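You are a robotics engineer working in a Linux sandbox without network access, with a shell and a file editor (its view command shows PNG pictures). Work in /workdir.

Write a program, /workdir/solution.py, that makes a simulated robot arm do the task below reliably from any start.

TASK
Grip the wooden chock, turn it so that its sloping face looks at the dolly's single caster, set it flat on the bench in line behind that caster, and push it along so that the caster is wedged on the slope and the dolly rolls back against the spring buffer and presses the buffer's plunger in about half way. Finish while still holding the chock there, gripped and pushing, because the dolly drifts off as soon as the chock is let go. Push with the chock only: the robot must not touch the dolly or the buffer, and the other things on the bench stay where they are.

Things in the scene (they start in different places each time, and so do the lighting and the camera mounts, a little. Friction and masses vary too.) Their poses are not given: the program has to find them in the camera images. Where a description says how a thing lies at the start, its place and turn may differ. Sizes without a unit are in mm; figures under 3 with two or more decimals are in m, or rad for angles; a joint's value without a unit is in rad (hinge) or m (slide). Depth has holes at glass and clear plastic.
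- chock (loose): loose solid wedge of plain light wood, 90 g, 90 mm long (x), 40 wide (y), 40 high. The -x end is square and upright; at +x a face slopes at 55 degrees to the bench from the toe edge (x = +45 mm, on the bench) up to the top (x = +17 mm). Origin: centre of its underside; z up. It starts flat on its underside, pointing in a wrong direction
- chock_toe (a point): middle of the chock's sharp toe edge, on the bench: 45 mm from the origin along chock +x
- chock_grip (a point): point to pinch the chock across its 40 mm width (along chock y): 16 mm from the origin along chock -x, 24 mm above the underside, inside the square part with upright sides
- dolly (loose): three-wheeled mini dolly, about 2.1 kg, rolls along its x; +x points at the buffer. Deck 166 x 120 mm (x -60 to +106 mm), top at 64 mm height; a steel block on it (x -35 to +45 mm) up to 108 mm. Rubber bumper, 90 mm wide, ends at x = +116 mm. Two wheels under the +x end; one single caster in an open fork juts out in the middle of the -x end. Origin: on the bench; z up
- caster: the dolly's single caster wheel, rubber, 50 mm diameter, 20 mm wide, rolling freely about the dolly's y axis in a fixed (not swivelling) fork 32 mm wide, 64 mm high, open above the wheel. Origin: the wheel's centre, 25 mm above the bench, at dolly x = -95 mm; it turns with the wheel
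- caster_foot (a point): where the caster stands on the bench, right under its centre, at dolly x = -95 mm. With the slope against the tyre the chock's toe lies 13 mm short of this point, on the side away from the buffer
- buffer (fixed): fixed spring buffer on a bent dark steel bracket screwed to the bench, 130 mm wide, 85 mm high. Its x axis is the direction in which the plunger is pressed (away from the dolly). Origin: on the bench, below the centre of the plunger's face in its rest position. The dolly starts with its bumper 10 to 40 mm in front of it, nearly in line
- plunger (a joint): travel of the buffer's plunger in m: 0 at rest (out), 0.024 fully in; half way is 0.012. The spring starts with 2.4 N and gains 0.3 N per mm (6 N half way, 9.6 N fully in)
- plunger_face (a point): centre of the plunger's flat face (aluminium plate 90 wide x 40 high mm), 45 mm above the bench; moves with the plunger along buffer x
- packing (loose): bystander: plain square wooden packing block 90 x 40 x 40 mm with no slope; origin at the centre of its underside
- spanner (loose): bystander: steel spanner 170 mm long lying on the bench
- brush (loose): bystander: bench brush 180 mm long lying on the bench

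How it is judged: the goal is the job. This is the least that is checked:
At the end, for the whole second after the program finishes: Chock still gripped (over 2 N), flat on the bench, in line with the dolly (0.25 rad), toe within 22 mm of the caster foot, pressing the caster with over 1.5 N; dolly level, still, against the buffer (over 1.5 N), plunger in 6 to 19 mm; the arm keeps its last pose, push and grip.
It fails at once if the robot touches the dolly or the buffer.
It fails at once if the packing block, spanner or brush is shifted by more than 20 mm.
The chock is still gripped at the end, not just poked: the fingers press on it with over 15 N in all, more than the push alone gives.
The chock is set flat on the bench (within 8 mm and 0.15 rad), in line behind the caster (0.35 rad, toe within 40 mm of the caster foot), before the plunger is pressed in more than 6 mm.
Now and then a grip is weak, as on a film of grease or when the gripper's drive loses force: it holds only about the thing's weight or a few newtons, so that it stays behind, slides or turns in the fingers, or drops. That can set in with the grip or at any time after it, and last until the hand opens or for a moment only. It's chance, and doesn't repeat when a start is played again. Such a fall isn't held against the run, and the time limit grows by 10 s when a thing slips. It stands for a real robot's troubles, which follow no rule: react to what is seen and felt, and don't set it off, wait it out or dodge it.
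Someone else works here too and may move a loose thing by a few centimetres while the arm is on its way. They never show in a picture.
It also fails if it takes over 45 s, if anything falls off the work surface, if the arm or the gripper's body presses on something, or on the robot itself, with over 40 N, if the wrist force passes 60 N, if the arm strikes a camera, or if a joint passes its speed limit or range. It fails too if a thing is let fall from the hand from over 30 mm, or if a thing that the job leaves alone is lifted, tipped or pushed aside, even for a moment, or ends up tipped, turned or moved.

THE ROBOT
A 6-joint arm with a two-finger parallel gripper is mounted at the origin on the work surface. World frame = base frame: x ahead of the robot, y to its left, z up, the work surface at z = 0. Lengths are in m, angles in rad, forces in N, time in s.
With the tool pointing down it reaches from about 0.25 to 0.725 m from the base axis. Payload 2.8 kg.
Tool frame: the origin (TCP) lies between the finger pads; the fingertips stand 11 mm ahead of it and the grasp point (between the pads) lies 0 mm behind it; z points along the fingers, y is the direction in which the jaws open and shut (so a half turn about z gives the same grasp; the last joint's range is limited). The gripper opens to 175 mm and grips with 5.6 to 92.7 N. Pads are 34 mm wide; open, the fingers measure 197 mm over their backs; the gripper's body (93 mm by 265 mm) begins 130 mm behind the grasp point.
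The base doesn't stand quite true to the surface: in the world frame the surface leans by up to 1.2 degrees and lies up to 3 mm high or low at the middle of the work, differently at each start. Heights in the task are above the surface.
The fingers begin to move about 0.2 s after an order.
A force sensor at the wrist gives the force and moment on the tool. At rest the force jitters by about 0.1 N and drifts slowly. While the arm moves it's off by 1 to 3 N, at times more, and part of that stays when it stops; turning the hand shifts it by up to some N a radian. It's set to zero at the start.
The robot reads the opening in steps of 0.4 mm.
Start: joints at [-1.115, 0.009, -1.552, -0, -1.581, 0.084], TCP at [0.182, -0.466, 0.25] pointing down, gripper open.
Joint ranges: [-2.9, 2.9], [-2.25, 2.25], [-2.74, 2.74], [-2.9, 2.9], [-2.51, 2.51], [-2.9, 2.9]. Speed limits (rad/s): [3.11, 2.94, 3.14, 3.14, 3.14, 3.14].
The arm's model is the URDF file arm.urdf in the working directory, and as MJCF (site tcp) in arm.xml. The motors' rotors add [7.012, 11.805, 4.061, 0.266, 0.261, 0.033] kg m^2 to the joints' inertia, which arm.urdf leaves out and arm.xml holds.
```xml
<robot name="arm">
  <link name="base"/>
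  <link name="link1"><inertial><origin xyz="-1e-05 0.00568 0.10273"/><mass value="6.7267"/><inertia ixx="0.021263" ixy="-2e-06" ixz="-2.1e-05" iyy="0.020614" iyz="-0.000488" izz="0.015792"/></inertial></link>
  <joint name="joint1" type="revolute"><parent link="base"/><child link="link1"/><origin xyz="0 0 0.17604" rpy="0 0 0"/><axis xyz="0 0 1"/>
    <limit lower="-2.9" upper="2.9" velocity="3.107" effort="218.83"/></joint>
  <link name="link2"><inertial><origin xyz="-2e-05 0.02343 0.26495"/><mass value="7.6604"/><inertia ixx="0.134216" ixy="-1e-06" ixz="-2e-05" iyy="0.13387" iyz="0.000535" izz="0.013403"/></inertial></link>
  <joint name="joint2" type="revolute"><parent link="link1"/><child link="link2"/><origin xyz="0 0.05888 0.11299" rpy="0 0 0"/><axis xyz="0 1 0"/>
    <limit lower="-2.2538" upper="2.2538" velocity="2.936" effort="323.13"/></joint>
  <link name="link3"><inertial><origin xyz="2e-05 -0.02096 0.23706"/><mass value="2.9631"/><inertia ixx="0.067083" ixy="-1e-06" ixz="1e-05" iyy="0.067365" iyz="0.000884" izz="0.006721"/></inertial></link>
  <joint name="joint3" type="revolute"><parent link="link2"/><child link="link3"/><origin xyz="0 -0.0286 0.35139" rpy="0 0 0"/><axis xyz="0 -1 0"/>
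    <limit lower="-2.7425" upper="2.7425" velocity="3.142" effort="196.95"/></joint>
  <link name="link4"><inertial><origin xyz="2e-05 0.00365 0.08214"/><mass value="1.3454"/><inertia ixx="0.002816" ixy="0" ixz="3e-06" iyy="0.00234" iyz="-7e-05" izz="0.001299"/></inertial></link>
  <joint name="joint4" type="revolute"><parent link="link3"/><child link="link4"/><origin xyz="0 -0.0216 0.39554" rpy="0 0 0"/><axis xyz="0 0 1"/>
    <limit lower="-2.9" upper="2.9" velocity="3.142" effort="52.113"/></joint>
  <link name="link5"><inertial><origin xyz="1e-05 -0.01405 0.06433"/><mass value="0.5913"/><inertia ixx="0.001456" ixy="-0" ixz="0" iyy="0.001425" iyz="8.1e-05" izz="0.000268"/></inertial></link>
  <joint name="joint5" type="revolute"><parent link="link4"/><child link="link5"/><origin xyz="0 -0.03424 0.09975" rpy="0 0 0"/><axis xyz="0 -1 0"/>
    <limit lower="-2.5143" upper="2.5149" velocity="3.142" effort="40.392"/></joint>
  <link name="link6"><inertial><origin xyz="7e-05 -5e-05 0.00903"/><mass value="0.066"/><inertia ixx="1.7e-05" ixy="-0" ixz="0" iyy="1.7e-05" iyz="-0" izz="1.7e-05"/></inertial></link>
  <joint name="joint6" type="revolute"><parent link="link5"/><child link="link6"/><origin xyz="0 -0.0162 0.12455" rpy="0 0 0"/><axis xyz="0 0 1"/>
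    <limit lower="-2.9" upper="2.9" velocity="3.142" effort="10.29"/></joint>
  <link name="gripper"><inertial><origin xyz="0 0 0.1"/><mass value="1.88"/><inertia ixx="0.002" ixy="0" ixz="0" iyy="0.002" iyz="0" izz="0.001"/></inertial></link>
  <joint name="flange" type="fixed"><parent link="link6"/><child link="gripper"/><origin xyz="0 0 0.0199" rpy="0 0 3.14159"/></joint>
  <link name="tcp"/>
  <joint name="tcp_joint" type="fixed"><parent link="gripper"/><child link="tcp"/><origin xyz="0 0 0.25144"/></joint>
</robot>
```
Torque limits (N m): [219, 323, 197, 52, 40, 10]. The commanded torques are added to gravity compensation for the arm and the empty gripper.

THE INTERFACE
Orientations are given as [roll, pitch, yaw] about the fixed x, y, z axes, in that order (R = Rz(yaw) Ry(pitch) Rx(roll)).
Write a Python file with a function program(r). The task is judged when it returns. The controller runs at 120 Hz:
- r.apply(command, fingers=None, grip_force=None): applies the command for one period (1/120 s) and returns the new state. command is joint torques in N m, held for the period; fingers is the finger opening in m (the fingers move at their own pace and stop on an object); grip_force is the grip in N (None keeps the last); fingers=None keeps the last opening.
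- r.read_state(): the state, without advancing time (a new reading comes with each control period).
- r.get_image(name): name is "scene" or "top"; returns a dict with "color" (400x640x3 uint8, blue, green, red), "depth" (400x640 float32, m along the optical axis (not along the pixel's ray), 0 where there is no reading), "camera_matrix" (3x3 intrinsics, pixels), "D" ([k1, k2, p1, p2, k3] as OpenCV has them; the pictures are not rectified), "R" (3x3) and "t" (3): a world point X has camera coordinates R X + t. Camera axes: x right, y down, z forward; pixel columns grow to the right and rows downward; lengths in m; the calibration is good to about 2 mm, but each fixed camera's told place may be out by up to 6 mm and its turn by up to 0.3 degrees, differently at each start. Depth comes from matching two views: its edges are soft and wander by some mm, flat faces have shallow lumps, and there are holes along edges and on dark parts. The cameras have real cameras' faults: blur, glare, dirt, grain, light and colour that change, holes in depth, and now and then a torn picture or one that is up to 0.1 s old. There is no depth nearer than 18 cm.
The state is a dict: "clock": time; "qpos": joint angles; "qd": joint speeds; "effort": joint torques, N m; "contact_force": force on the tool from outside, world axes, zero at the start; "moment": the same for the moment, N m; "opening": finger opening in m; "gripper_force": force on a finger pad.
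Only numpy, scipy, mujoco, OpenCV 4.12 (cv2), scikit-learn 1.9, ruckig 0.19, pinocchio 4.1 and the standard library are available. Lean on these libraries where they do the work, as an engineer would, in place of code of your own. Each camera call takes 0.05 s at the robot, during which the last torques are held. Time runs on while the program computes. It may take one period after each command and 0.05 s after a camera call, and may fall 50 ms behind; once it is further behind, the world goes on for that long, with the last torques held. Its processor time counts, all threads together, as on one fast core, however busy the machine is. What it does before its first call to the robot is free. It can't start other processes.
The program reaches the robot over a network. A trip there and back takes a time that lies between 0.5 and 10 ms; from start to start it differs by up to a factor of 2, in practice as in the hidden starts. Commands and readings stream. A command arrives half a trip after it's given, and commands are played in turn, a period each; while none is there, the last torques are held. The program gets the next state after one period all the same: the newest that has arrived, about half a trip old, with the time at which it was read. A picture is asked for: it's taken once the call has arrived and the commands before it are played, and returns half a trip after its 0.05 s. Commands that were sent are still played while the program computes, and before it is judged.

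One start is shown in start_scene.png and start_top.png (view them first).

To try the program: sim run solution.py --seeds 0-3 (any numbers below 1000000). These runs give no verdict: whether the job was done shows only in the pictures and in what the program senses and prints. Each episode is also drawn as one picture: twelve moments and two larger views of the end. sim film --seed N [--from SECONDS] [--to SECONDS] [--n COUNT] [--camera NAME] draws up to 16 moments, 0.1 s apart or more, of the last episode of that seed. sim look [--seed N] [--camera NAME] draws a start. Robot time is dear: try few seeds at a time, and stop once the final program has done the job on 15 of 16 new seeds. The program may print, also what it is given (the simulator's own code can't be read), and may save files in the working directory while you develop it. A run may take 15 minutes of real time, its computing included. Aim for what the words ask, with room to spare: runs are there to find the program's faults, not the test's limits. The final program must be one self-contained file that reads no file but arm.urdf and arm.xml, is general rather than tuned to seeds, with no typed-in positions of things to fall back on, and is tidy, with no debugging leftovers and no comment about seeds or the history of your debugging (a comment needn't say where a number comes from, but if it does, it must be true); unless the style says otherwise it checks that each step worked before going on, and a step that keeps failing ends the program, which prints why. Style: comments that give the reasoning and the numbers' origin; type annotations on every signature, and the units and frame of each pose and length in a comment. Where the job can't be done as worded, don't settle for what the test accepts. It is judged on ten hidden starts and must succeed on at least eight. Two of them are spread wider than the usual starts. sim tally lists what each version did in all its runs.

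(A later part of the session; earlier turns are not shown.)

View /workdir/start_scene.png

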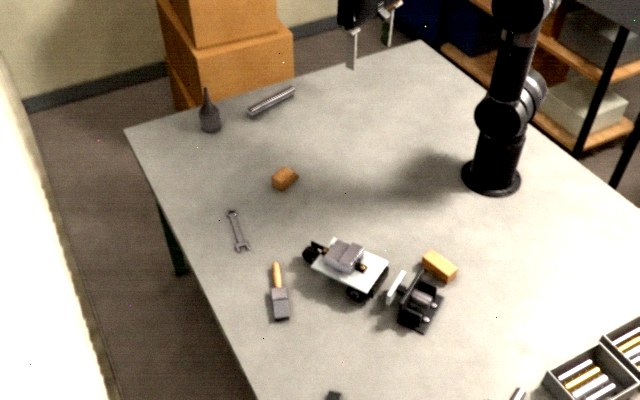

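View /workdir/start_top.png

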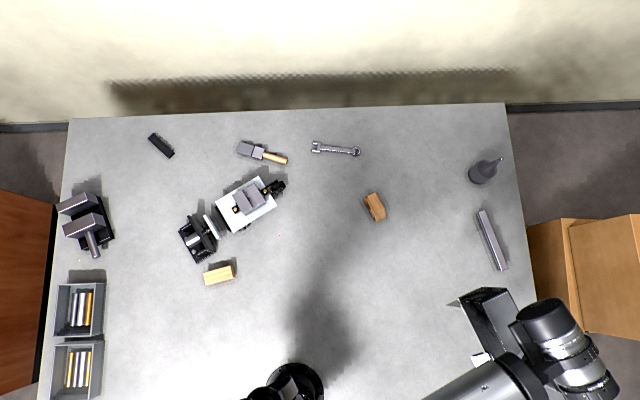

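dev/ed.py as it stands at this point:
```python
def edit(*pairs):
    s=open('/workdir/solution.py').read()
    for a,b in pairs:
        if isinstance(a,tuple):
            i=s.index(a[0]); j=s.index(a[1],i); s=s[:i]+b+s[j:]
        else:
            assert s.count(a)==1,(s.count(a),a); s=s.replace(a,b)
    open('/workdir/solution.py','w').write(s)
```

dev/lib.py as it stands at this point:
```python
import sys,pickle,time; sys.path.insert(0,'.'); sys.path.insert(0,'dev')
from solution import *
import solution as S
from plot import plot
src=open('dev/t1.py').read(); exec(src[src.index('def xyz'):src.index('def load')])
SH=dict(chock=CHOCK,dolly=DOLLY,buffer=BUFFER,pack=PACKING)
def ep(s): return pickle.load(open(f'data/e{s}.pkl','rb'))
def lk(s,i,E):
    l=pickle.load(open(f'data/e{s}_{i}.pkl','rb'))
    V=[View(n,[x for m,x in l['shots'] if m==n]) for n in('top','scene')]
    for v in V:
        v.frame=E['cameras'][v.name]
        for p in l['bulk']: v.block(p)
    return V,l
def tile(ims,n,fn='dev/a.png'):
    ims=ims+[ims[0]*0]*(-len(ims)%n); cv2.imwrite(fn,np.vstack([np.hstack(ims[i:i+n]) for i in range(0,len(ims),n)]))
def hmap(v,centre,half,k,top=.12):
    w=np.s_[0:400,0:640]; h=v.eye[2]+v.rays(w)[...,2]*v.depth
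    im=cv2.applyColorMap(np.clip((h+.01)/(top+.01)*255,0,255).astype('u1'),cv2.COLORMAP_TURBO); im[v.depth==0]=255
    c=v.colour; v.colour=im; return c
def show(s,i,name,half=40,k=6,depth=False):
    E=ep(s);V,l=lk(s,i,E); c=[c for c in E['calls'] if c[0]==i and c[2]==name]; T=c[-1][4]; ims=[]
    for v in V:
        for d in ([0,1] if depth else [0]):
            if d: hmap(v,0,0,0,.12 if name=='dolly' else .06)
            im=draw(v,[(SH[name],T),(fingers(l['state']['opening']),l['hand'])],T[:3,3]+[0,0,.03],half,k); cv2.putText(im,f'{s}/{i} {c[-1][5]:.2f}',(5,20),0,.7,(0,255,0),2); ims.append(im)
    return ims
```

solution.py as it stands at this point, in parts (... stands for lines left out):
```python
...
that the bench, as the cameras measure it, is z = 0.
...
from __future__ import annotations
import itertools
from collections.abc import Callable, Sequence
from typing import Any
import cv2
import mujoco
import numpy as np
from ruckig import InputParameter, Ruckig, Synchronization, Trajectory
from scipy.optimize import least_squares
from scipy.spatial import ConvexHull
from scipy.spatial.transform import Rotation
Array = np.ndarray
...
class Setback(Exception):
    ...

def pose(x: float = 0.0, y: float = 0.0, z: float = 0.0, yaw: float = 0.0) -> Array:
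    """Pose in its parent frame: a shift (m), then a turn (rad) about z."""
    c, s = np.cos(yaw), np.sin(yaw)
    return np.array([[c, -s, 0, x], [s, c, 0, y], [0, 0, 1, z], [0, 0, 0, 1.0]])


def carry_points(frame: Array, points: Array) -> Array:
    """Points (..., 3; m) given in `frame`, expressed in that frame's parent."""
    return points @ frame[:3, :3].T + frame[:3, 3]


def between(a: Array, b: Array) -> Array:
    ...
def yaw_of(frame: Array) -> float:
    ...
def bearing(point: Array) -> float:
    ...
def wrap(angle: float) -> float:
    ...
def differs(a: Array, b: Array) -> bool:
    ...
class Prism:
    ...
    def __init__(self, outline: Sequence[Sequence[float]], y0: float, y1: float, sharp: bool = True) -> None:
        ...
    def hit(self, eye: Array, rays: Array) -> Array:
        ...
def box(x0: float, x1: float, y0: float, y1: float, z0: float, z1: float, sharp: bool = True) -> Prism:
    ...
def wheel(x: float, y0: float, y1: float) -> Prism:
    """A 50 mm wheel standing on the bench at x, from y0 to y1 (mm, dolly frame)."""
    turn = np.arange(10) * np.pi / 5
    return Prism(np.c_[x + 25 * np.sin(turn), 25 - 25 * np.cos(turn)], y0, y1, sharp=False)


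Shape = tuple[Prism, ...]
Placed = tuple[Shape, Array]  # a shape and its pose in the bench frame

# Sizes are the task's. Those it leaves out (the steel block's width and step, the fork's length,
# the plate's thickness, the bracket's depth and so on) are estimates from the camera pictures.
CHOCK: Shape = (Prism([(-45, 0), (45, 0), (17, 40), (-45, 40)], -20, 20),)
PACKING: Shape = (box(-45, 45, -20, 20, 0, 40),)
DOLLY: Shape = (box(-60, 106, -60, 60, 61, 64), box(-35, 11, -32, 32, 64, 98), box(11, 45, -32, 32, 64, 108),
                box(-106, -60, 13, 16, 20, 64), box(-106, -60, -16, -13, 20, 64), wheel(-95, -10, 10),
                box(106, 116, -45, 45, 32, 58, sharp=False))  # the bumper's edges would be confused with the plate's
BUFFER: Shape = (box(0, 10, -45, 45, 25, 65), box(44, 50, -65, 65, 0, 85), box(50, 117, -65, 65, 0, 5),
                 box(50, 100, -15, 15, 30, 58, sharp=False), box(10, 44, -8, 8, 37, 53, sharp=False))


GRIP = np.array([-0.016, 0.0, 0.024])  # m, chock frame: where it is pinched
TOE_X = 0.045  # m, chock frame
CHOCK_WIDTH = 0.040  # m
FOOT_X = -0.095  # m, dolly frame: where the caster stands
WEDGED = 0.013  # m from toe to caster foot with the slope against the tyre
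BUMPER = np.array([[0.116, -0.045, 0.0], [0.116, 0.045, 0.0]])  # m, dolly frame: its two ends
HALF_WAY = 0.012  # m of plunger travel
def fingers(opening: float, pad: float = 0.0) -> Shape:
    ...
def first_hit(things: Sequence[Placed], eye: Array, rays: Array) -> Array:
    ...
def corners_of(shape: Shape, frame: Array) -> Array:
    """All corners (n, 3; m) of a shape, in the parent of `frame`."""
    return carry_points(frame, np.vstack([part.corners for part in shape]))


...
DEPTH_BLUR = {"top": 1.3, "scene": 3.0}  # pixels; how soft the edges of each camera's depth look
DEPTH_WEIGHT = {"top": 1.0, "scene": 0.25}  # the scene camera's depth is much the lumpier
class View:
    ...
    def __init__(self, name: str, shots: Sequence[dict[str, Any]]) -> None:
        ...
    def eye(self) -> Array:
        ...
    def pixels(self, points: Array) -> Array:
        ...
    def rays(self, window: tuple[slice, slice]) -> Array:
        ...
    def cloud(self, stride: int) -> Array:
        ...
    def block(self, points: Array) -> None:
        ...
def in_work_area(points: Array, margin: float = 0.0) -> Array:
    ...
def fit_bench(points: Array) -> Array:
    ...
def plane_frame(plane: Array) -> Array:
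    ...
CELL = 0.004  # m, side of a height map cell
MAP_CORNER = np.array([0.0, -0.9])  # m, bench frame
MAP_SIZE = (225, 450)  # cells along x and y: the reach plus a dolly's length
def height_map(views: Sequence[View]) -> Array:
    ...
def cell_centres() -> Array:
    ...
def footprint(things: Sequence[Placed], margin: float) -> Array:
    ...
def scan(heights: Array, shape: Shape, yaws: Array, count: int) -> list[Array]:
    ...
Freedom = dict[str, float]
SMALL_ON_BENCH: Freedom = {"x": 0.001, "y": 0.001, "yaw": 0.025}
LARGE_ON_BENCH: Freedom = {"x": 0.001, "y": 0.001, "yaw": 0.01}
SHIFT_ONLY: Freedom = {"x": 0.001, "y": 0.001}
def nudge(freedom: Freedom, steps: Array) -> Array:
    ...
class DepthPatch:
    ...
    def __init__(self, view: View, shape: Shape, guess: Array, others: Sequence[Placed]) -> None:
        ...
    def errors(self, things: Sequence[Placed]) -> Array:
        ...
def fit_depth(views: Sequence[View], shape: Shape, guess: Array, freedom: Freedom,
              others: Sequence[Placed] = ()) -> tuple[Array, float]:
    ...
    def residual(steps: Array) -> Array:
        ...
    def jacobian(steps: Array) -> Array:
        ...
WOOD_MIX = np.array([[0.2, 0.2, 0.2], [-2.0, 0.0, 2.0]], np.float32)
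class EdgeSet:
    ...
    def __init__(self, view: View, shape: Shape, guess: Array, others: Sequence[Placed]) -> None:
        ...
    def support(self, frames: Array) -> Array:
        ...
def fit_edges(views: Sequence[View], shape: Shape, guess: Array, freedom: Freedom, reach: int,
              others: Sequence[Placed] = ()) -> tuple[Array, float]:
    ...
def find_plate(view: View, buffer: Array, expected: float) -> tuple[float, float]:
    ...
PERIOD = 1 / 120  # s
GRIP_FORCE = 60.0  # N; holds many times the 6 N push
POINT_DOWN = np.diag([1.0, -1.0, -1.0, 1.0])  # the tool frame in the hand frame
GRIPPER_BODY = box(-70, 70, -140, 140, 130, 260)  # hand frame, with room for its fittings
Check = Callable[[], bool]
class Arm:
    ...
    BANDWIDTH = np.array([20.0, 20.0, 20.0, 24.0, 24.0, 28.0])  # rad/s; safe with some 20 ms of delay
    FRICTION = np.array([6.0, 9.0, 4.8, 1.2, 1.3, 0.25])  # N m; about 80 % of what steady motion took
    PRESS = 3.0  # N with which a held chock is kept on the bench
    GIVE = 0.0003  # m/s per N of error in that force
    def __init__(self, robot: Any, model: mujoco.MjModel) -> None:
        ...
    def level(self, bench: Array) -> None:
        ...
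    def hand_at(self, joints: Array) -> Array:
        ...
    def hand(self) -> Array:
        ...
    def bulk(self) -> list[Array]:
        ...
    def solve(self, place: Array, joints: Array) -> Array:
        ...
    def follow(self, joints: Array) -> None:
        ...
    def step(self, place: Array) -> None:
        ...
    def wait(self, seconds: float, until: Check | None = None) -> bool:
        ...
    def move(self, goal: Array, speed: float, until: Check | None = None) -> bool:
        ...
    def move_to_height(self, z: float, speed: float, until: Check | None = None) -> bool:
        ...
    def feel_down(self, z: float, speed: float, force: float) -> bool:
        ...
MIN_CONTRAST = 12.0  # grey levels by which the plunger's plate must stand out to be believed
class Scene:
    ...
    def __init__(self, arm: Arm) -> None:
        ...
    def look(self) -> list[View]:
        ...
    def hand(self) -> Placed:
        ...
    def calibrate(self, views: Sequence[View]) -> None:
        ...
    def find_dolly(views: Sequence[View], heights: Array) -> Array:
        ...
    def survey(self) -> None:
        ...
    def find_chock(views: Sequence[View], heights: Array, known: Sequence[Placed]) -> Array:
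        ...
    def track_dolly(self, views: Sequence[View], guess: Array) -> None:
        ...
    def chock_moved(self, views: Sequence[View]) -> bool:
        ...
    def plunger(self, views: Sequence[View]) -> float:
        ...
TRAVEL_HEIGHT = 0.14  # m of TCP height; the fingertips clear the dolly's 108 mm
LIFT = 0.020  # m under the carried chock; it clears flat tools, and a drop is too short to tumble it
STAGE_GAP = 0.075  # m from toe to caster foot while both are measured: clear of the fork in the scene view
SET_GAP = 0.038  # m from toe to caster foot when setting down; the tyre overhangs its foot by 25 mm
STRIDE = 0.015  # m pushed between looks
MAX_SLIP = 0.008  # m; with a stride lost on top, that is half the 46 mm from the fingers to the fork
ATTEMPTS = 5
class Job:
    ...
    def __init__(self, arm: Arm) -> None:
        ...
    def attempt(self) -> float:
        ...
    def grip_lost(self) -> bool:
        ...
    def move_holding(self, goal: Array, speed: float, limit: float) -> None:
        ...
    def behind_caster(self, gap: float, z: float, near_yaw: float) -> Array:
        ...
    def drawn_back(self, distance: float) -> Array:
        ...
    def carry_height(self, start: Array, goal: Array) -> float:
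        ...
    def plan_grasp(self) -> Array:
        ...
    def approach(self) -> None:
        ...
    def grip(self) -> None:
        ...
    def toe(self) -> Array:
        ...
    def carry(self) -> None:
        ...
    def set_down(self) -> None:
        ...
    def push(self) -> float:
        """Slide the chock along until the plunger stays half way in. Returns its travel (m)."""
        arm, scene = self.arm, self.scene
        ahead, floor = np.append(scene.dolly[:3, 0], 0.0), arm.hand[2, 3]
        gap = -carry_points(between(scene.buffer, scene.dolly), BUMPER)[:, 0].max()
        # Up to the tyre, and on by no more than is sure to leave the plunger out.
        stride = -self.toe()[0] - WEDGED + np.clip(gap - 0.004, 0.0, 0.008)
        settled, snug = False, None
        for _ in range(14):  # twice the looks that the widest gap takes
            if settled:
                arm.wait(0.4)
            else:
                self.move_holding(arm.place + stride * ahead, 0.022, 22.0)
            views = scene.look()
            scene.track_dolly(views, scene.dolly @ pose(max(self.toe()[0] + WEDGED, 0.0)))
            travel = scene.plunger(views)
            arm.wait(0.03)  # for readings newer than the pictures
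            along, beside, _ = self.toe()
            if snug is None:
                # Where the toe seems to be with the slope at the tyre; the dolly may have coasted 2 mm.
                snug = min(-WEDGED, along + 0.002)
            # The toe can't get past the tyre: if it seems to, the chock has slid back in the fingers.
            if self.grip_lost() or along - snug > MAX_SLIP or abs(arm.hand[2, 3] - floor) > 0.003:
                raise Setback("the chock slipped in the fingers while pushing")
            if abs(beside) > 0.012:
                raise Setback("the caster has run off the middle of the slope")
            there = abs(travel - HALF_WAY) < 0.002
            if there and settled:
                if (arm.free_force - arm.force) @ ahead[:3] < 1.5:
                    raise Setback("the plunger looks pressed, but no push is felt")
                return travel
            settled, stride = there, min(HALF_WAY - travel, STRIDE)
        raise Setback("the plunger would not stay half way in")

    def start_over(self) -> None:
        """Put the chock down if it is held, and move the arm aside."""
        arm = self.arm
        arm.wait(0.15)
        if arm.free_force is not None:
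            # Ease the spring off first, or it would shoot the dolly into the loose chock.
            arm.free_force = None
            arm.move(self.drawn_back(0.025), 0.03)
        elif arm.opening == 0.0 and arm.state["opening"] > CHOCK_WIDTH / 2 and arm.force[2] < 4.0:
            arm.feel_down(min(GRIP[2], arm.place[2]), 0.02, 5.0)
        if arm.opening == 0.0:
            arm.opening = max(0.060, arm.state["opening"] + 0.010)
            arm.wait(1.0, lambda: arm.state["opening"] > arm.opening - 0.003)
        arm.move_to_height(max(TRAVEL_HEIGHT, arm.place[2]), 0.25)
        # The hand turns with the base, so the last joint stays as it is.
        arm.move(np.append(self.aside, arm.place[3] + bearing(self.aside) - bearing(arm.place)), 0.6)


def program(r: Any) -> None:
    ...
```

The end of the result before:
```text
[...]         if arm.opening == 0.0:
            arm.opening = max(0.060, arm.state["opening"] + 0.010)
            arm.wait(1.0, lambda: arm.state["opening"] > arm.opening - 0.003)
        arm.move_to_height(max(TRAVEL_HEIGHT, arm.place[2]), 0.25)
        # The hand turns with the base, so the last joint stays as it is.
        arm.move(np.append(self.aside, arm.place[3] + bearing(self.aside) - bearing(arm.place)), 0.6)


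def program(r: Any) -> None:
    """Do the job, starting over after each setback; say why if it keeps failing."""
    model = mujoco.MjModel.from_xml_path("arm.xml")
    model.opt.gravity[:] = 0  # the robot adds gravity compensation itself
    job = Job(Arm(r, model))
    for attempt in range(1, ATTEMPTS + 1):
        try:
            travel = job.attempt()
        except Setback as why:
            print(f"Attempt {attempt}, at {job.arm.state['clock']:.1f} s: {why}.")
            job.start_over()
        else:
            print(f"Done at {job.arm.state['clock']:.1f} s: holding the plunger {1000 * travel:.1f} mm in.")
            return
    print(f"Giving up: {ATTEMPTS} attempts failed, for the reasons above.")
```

```bash
cd /workdir; sed -i 's/carry_points/transform/g; s/# twice the looks/# over twice the looks/' solution.py dev/rec_tail.py dev/t1.py; (cd dev; python - <<'E'
from ed import edit
edit(('''            arm.feel_down(min(GRIP[2], arm.place[2]), 0.02, 5.0)''','''            # Still between the fingers, and not already pressed on something.
            arm.feel_down(min(GRIP[2], arm.place[2]), 0.02, 5.0)'''),('arm.force[2] < 4.0','arm.force[2] < 6.0'),
('''sharp=False))


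GRIP =''','''sharp=False))

GRIP ='''))
E
); cat > dev/t12.py <<'E'
from lib import *
import glob,re
for s in list(range(11))+list(range(20,28)):
    E=ep(s); out=[]
    for i in range(E['n']):
        c=[x for x in E['calls'] if x[0]==i and x[2] in('chock','pack')]
        if not any(x[2]=='pack' for x in c): continue
        f=[(np.log(a[5])-7*b[5],a[2],a[5],b[4]) for a,b in zip(c,c[1:]) if a[1]=='depth' and b[1]=='edge']
        ch=[x for x in c if x[1]=='edge' and x[2]=='chock']
        best=min((x for x in f if x[1]=='chock' and x[3][1,3]<.1),key=lambda x:x[0])
        near=sorted(x[0]-best[0] for x in f if x is not best and np.linalg.norm((x[3]-best[3])[:2,3])<.04)
        pk=[x for x in f if x[1]=='pack' and np.linalg.norm((x[3]-best[3])[:2,3])>.04]; p=min(pk,key=lambda x:x[0])
        pm=min([x[0]-p[0] for x in f if x[1]=='chock' and np.linalg.norm((x[3]-p[3])[:2,3])<.04]+[9])
        out.append((round(best[2],3),round(float(near[0]),1) if near else None,round(float(pm),1)))
    print(s,out, 'maxz carry',round(max([l['place'][2] for l in E['log'] if l['gripper_force']>30]),3))
E
python dev/t12.py
```

```text
0 [(0.027, 1.1, 1.1), (0.031, 1.5, 1.3)] maxz carry 0.044
1 [(0.037, 1.0, 1.7), (0.028, 1.3, 1.5)] maxz carry 0.044
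2 [(0.039, 0.9, 1.5), (0.029, 1.1, 1.6), (0.036, 0.8, 1.7)] maxz carry 0.108
3 [(0.023, 1.7, 1.2), (0.014, 1.9, 1.2)] maxz carry 0.044
4 [(0.028, 1.3, 1.5)] maxz carry 0.044
5 [(0.021, 1.5, 1.6)] maxz carry 0.044
6 [(0.025, 1.5, 1.3)] maxz carry 0.044
7 [(0.03, 1.4, 1.7)] maxz carry 0.044
8 [(0.015, 1.3, 1.4), (0.016, 1.0, 1.5)] maxz carry 0.044
9 [(0.027, 1.3, 1.5), (0.034, 1.2, 1.5)] maxz carry 0.044
10 [(0.033, 1.2, 1.6)] maxz carry 0.044
20 [(0.029, 1.3, 1.3), (0.014, 1.5, 1.5)] maxz carry 0.044
21 [(0.024, 1.7, 1.9)] maxz carry 0.044
22 [(0.027, 1.3, 1.7), (0.023, 1.3, 1.5)] maxz carry 0.044
23 [(0.048, 1.1, 1.3), (0.021, 1.3, 1.7), (0.032, 1.7, 1.7)] maxz carry 0.044
24 [(0.035, 0.9, 1.6), (0.044, 1.1, 1.6)] maxz carry 0.044
25 [(0.021, 1.6, 1.1)] maxz carry 0.044
26 [(0.022, 1.4, 1.4), (0.022, 1.5, 1.2)] maxz carry 0.044
27 [(0.02, 1.9, 2.1), (0.031, 1.1, 2.3)] maxz carry 0.044
```

```bash
cd /workdir; sim run solution.py --seeds 100-107 | tee dev/final1.log | grep -v drawn
```

```text
seed 100: ran (16.47 s, 1.37 s of it while the program computed)
  peaks (forces smoothed over 0.04 s; joint_speed as a share of its limit): {'wrist_N': 13.09, 'joint_speed': 0.64}
  printed:
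    Done at 15.2 s: holding the plunger 10.9 mm in.
seed 101: ran (18.17 s, 1.61 s of it while the program computed)
  peaks (forces smoothed over 0.04 s; joint_speed as a share of its limit): {'wrist_N': 15.64, 'joint_speed': 0.63}
  printed:
    Done at 16.9 s: holding the plunger 12.0 mm in.
seed 102: ran (22.33 s, 2.01 s of it while the program computed)
  peaks (forces smoothed over 0.04 s; joint_speed as a share of its limit): {'wrist_N': 11.19, 'joint_speed': 0.65}; upsets: ['chock was moved 26 mm at 2.3 s']
  printed:
    Attempt 1, at 3.5 s: the chock has been moved.
    Done at 21.0 s: holding the plunger 11.7 mm in.
seed 103: ran (21.92 s, 2.17 s of it while the program computed)
  peaks (forces smoothed over 0.04 s; joint_speed as a share of its limit): {'wrist_N': 10.74, 'joint_speed': 0.52}; upsets: ['chock was moved 18 mm at 2.1 s']
  printed:
    Attempt 1, at 3.2 s: the chock has been moved.
    Done at 20.6 s: holding the plunger 11.9 mm in.
seed 104: ran (17.14 s, 1.31 s of it while the program computed)
  peaks (forces smoothed over 0.04 s; joint_speed as a share of its limit): {'wrist_N': 12.39, 'joint_speed': 0.33}
  printed:
    Done at 15.8 s: holding the plunger 12.0 mm in.
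seed 105: ran (22.51 s, 2.11 s of it while the program computed)
  peaks (forces smoothed over 0.04 s; joint_speed as a share of its limit): {'wrist_N': 11.48, 'joint_speed': 0.63}; upsets: ['chock was moved 29 mm at 2.4 s']
  printed:
    Attempt 1, at 3.5 s: the chock has been moved.
    Done at 21.2 s: holding the plunger 10.5 mm in.
seed 106: ran (17.27 s, 1.23 s of it while the program computed)
  peaks (forces smoothed over 0.04 s; joint_speed as a share of its limit): {'wrist_N': 11.3, 'joint_speed': 0.64}
  printed:
    Done at 16.0 s: holding the plunger 12.0 mm in.
seed 107: ran (17.93 s, 1.41 s of it while the program computed)
  peaks (forces smoothed over 0.04 s; joint_speed as a share of its limit): {'wrist_N': 14.74, 'joint_speed': 0.37}
  printed:
    Done at 16.6 s: holding the plunger 12.1 mm in.
8 run
```

```bash
cd /workdir; sim run solution.py --seeds 108-115 | tee dev/final2.log | grep -v drawn; python - <<'E'
import re,cv2,numpy as np
t=open('dev/final1.log').read()+open('dev/final2.log').read()
ims=[]
for s,f in re.findall(r'seed (\d+) drawn, picture: (\S+)',t):
    im=cv2.imread(f)[675:,600:]; c=cv2.resize(im[150:390,200:500],None,fx=1.7,fy=1.7,interpolation=cv2.INTER_CUBIC); cv2.putText(c,s,(5,25),0,.8,(0,255,255),2); ims.append(c)
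cv2.imwrite('dev/a.png',np.vstack([np.hstack(ims[i:i+4]) for i in range(0,16,4)]))
E
```

View /workdir/dev/a.png

```text
seed 108: ran (23.39 s, 2.38 s of it while the program computed)
  peaks (forces smoothed over 0.04 s; joint_speed as a share of its limit): {'wrist_N': 12.2, 'joint_speed': 0.52}; upsets: ['chock was moved 27 mm at 2.0 s']
  printed:
    Attempt 1, at 3.2 s: the chock has been moved.
    Done at 22.1 s: holding the plunger 11.3 mm in.
seed 109: ran (16.16 s, 1.36 s of it while the program computed)
  peaks (forces smoothed over 0.04 s; joint_speed as a share of its limit): {'wrist_N': 15.01, 'joint_speed': 0.55}
  printed:
    Done at 14.9 s: holding the plunger 11.8 mm in.
seed 110: ran (18.1 s, 1.75 s of it while the program computed)
  peaks (forces smoothed over 0.04 s; joint_speed as a share of its limit): {'wrist_N': 11.78, 'joint_speed': 0.28}
  printed:
    Done at 16.8 s: holding the plunger 12.0 mm in.
seed 111: ran (16.12 s, 1.4 s of it while the program computed)
  peaks (forces smoothed over 0.04 s; joint_speed as a share of its limit): {'wrist_N': 11.77, 'joint_speed': 0.6}
  printed:
    Done at 14.8 s: holding the plunger 10.5 mm in.
seed 112: ran (18.27 s, 1.43 s of it while the program computed)
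  peaks (forces smoothed over 0.04 s; joint_speed as a share of its limit): {'wrist_N': 13.41, 'joint_speed': 0.35}
  printed:
    Done at 17.0 s: holding the plunger 11.9 mm in.
seed 113: ran (16.91 s, 1.46 s of it while the program computed)
  peaks (forces smoothed over 0.04 s; joint_speed as a share of its limit): {'wrist_N': 11.11, 'joint_speed': 0.63}
  printed:
    Done at 15.6 s: holding the plunger 11.6 mm in.
seed 114: ran (17.94 s, 1.5 s of it while the program computed)
  peaks (forces smoothed over 0.04 s; joint_speed as a share of its limit): {'wrist_N': 15.37, 'joint_speed': 0.56}
  printed:
    Done at 16.6 s: holding the plunger 11.9 mm in.
seed 115: ran (19.35 s, 1.59 s of it while the program computed)
  peaks (forces smoothed over 0.04 s; joint_speed as a share of its limit): {'wrist_N': 11.49, 'joint_speed': 0.56}
  printed:
    Done at 18.1 s: holding the plunger 11.9 mm in.
8 run
```

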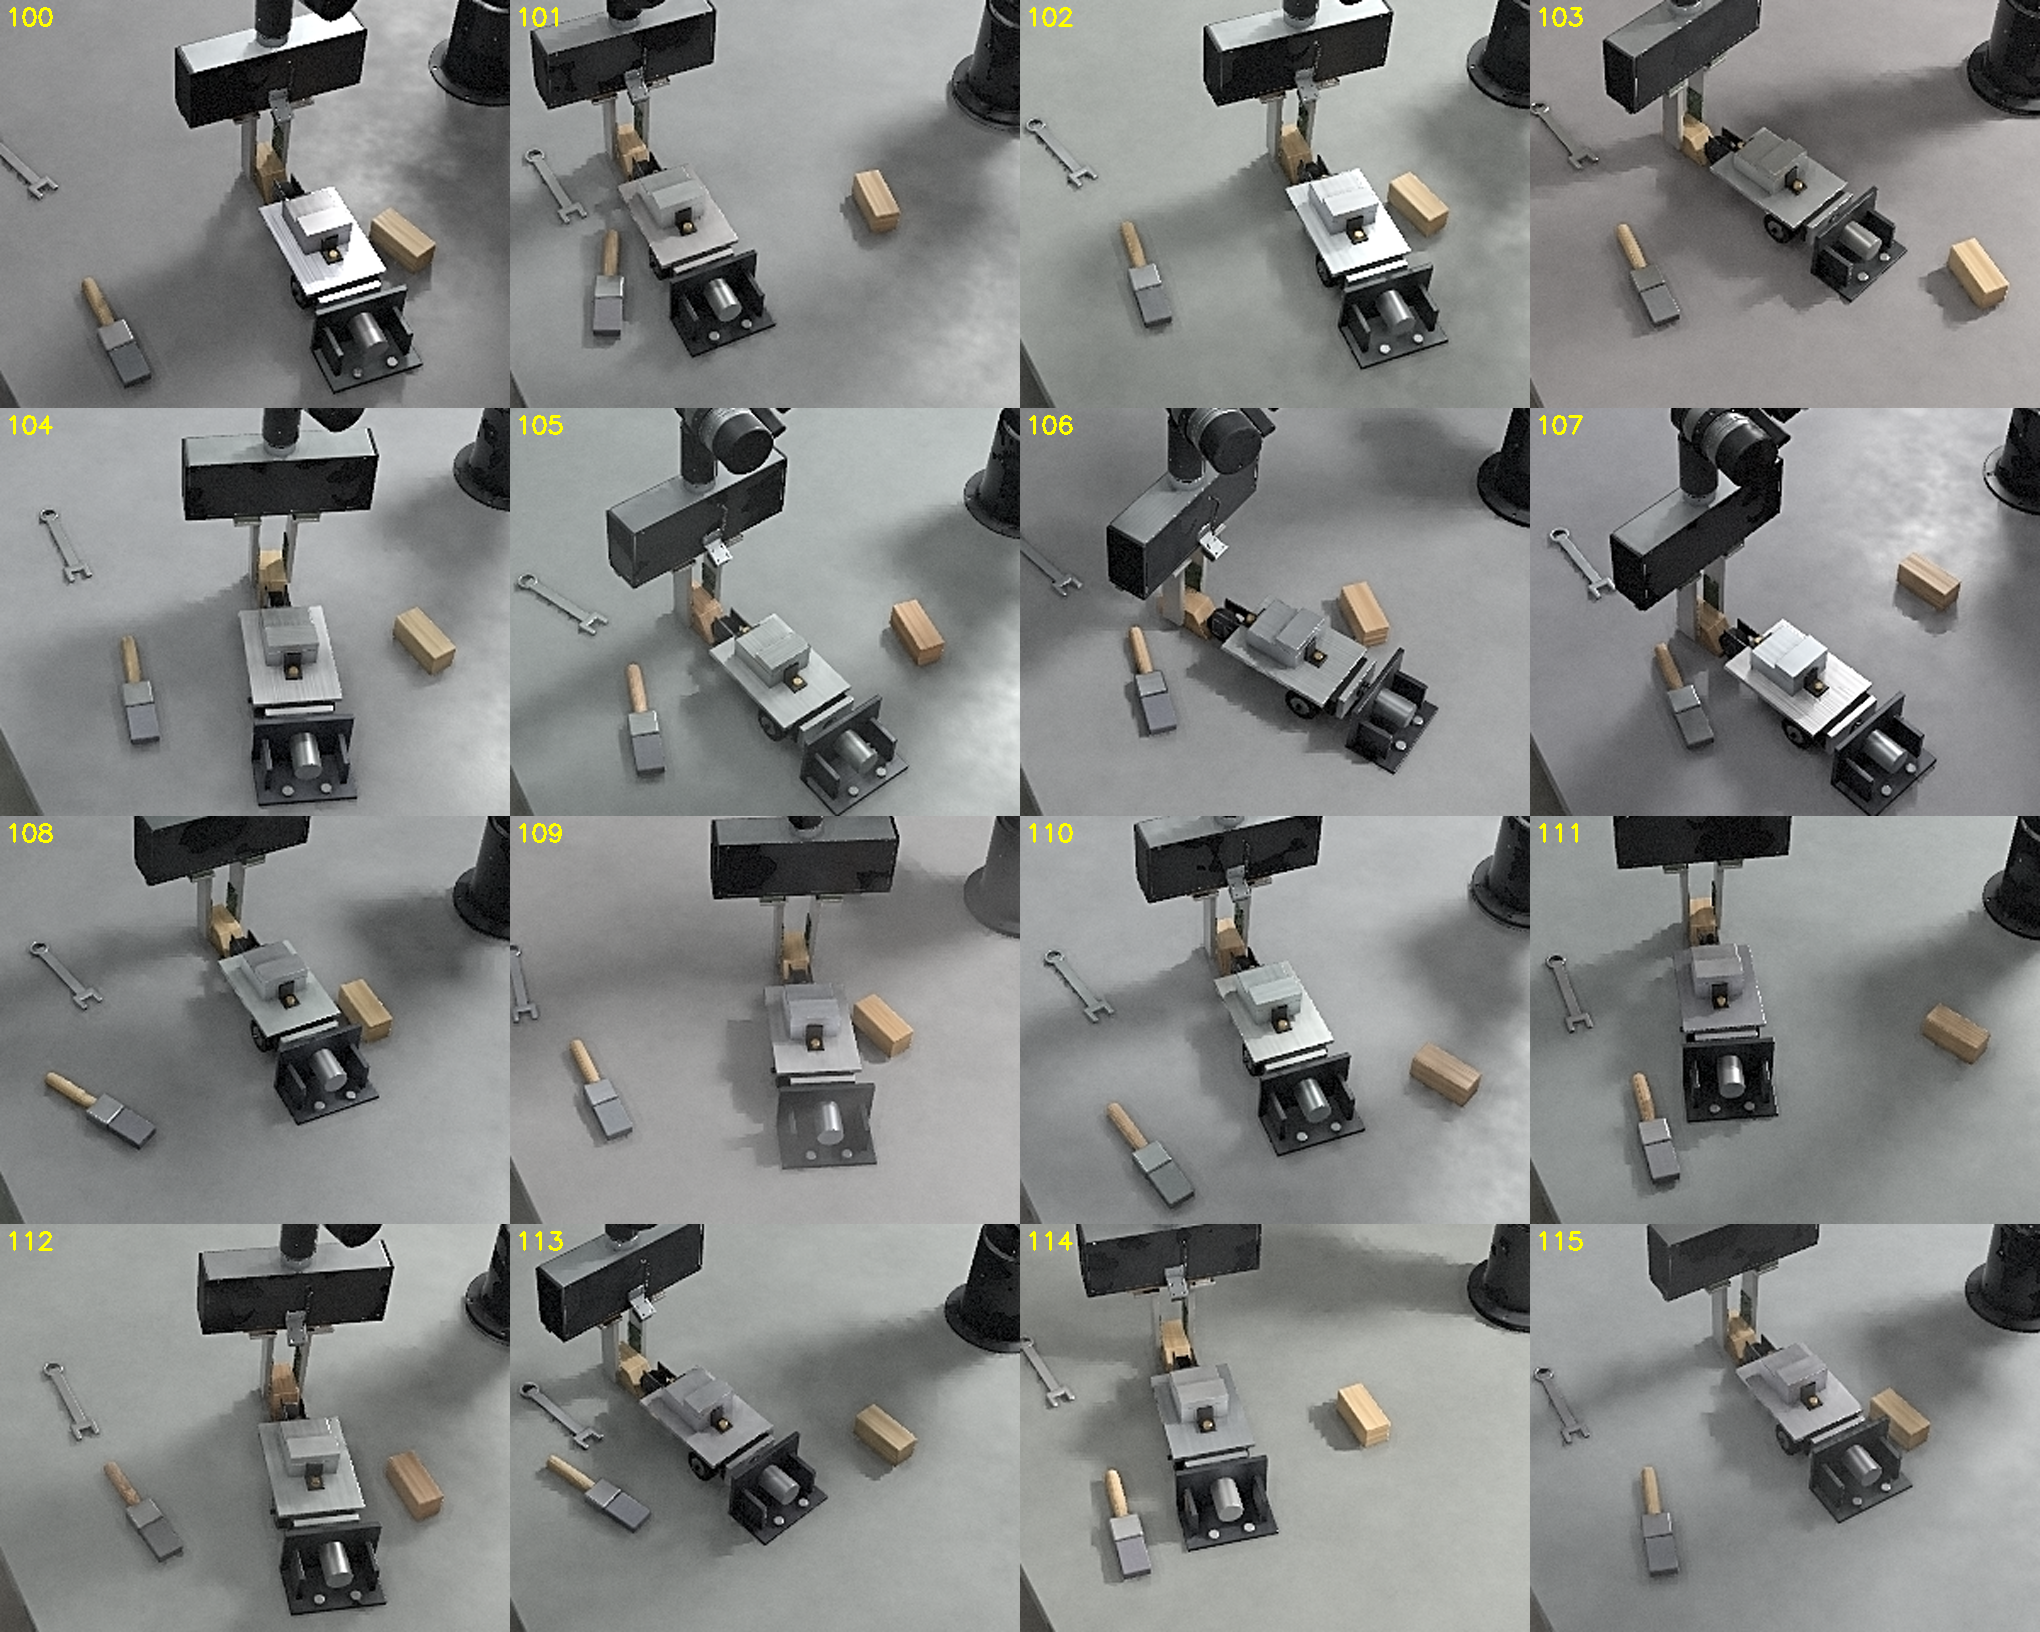

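```bash
cd /workdir; cp $(grep "seed 106 drawn" dev/final1.log | sed 's/.*: //') dev/f.png; cat > dev/t13.py <<'E'
from lib import *
E=ep(2); L=[pickle.load(open(f'data/e2_{i}.pkl','rb')) for i in range(E['n'])]
i=max(c[0] for c in E['calls'] if c[2]=='pack')   # survey with the chock left at the tyre
class R:
    def __init__(s): s.k=0
    def read_state(s): return L[i]['state']
    def apply(s,c,fingers,grip_force): return dict(L[i]['state'],qpos=arm.joints,opening=fingers or .04,gripper_force=60.)
    def get_image(s,n): s.k+=1; return L[i]['shots'][(s.k-1)%6][1]
arm=Arm(R(),mujoco.MjModel.from_xml_path('arm.xml')); j=Job(arm); j.scene.cameras=E['cameras']; j.scene.buffer=E['buffer']; arm.level(E['bench'])
j.scene.survey(); g=j.plan_grasp(); arm.move(g,.5); j.grip(); print('toe',j.toe().round(3))
mh=j.move_holding
def f(goal,*a): mh(goal,*a); print(' ->',goal.round(3),j.toe().round(3))
j.move_holding=f
def stop(): raise Setback('end')
j.scene.look=stop
try: j.carry()
except Setback: arm.free_force=np.zeros(3); j.start_over(); print('aside',arm.place.round(2),arm.joints.round(2))
E
python dev/t13.py; sim tally | tail -12; awk 'length>120' solution.py | wc -l; grep -ci "seed\|debug" solution.py; rm -rf data __pycache__
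```

View /workdir/dev/f.png

```text
toe [-0.015 -0.003 -0.   ]
 -> [ 0.569 -0.095  0.025 -1.452] [-0.055 -0.003  0.001]
 -> [ 0.569 -0.095  0.044 -1.452] [-0.055 -0.003  0.02 ]
 -> [ 0.571 -0.115  0.044 -1.412] [-0.075 -0.     0.02 ]
 -> [ 0.571 -0.115  0.044 -1.412] [-0.075  0.     0.02 ]
aside [-0.11 -0.49  0.24 -2.97] [-1.72  0.05 -1.55  0.   -1.56  1.26]
version 1, dev/grab.py: 12 runs, on seeds 0-11; peak wrist force 0 N, highest fall 0 mm, largest shift of a thing to be left alone 0 mm
version 2, dev/trial.py: 1 runs, on seeds 3; peak wrist force 32 N, highest fall 0 mm, largest shift of a thing to be left alone 0 mm
version 3, dev/rec.py: 4 runs, on seeds 3-6; peak wrist force 13 N, highest fall 0 mm, largest shift of a thing to be left alone 0 mm
version 4, dev/rec.py: 6 runs, on seeds 5-10; peak wrist force 14 N, highest fall 0 mm, largest shift of a thing to be left alone 0 mm
version 5, dev/rec.py: 3 runs, on seeds 0-2; peak wrist force 13 N, highest fall 2 mm, largest shift of a thing to be left alone 0 mm
version 6, dev/rec.py: 8 runs, on seeds 20-27; peak wrist force 17 N, highest fall 0 mm, largest shift of a thing to be left alone 0 mm
version 7, solution.py as it stands: 16 runs, on seeds 100-115; peak wrist force 16 N, highest fall 0 mm, largest shift of a thing to be left alone 0 mm
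0
0
```

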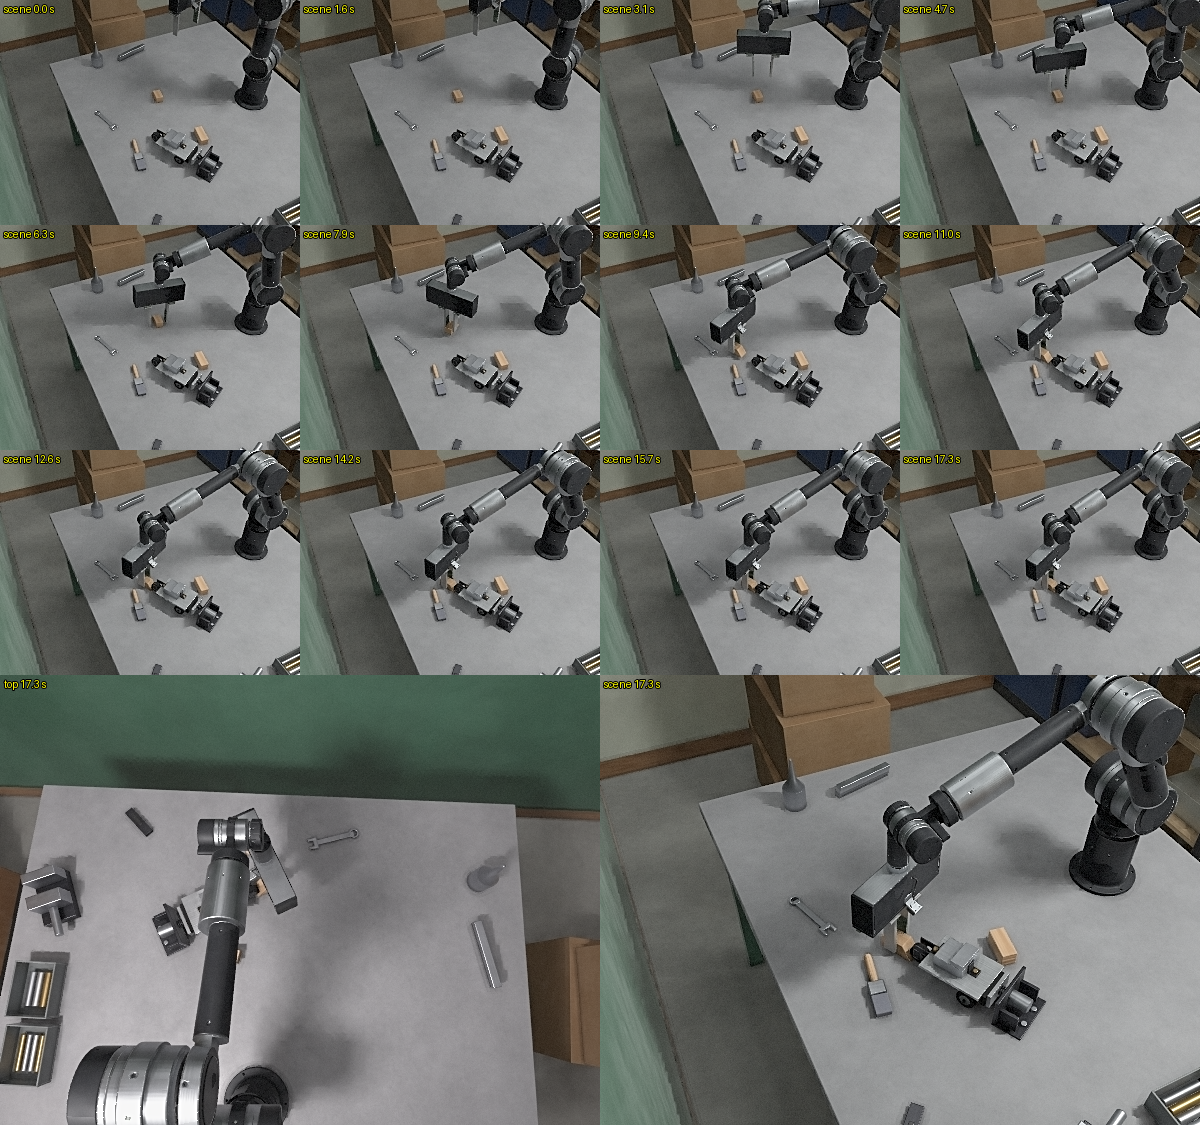

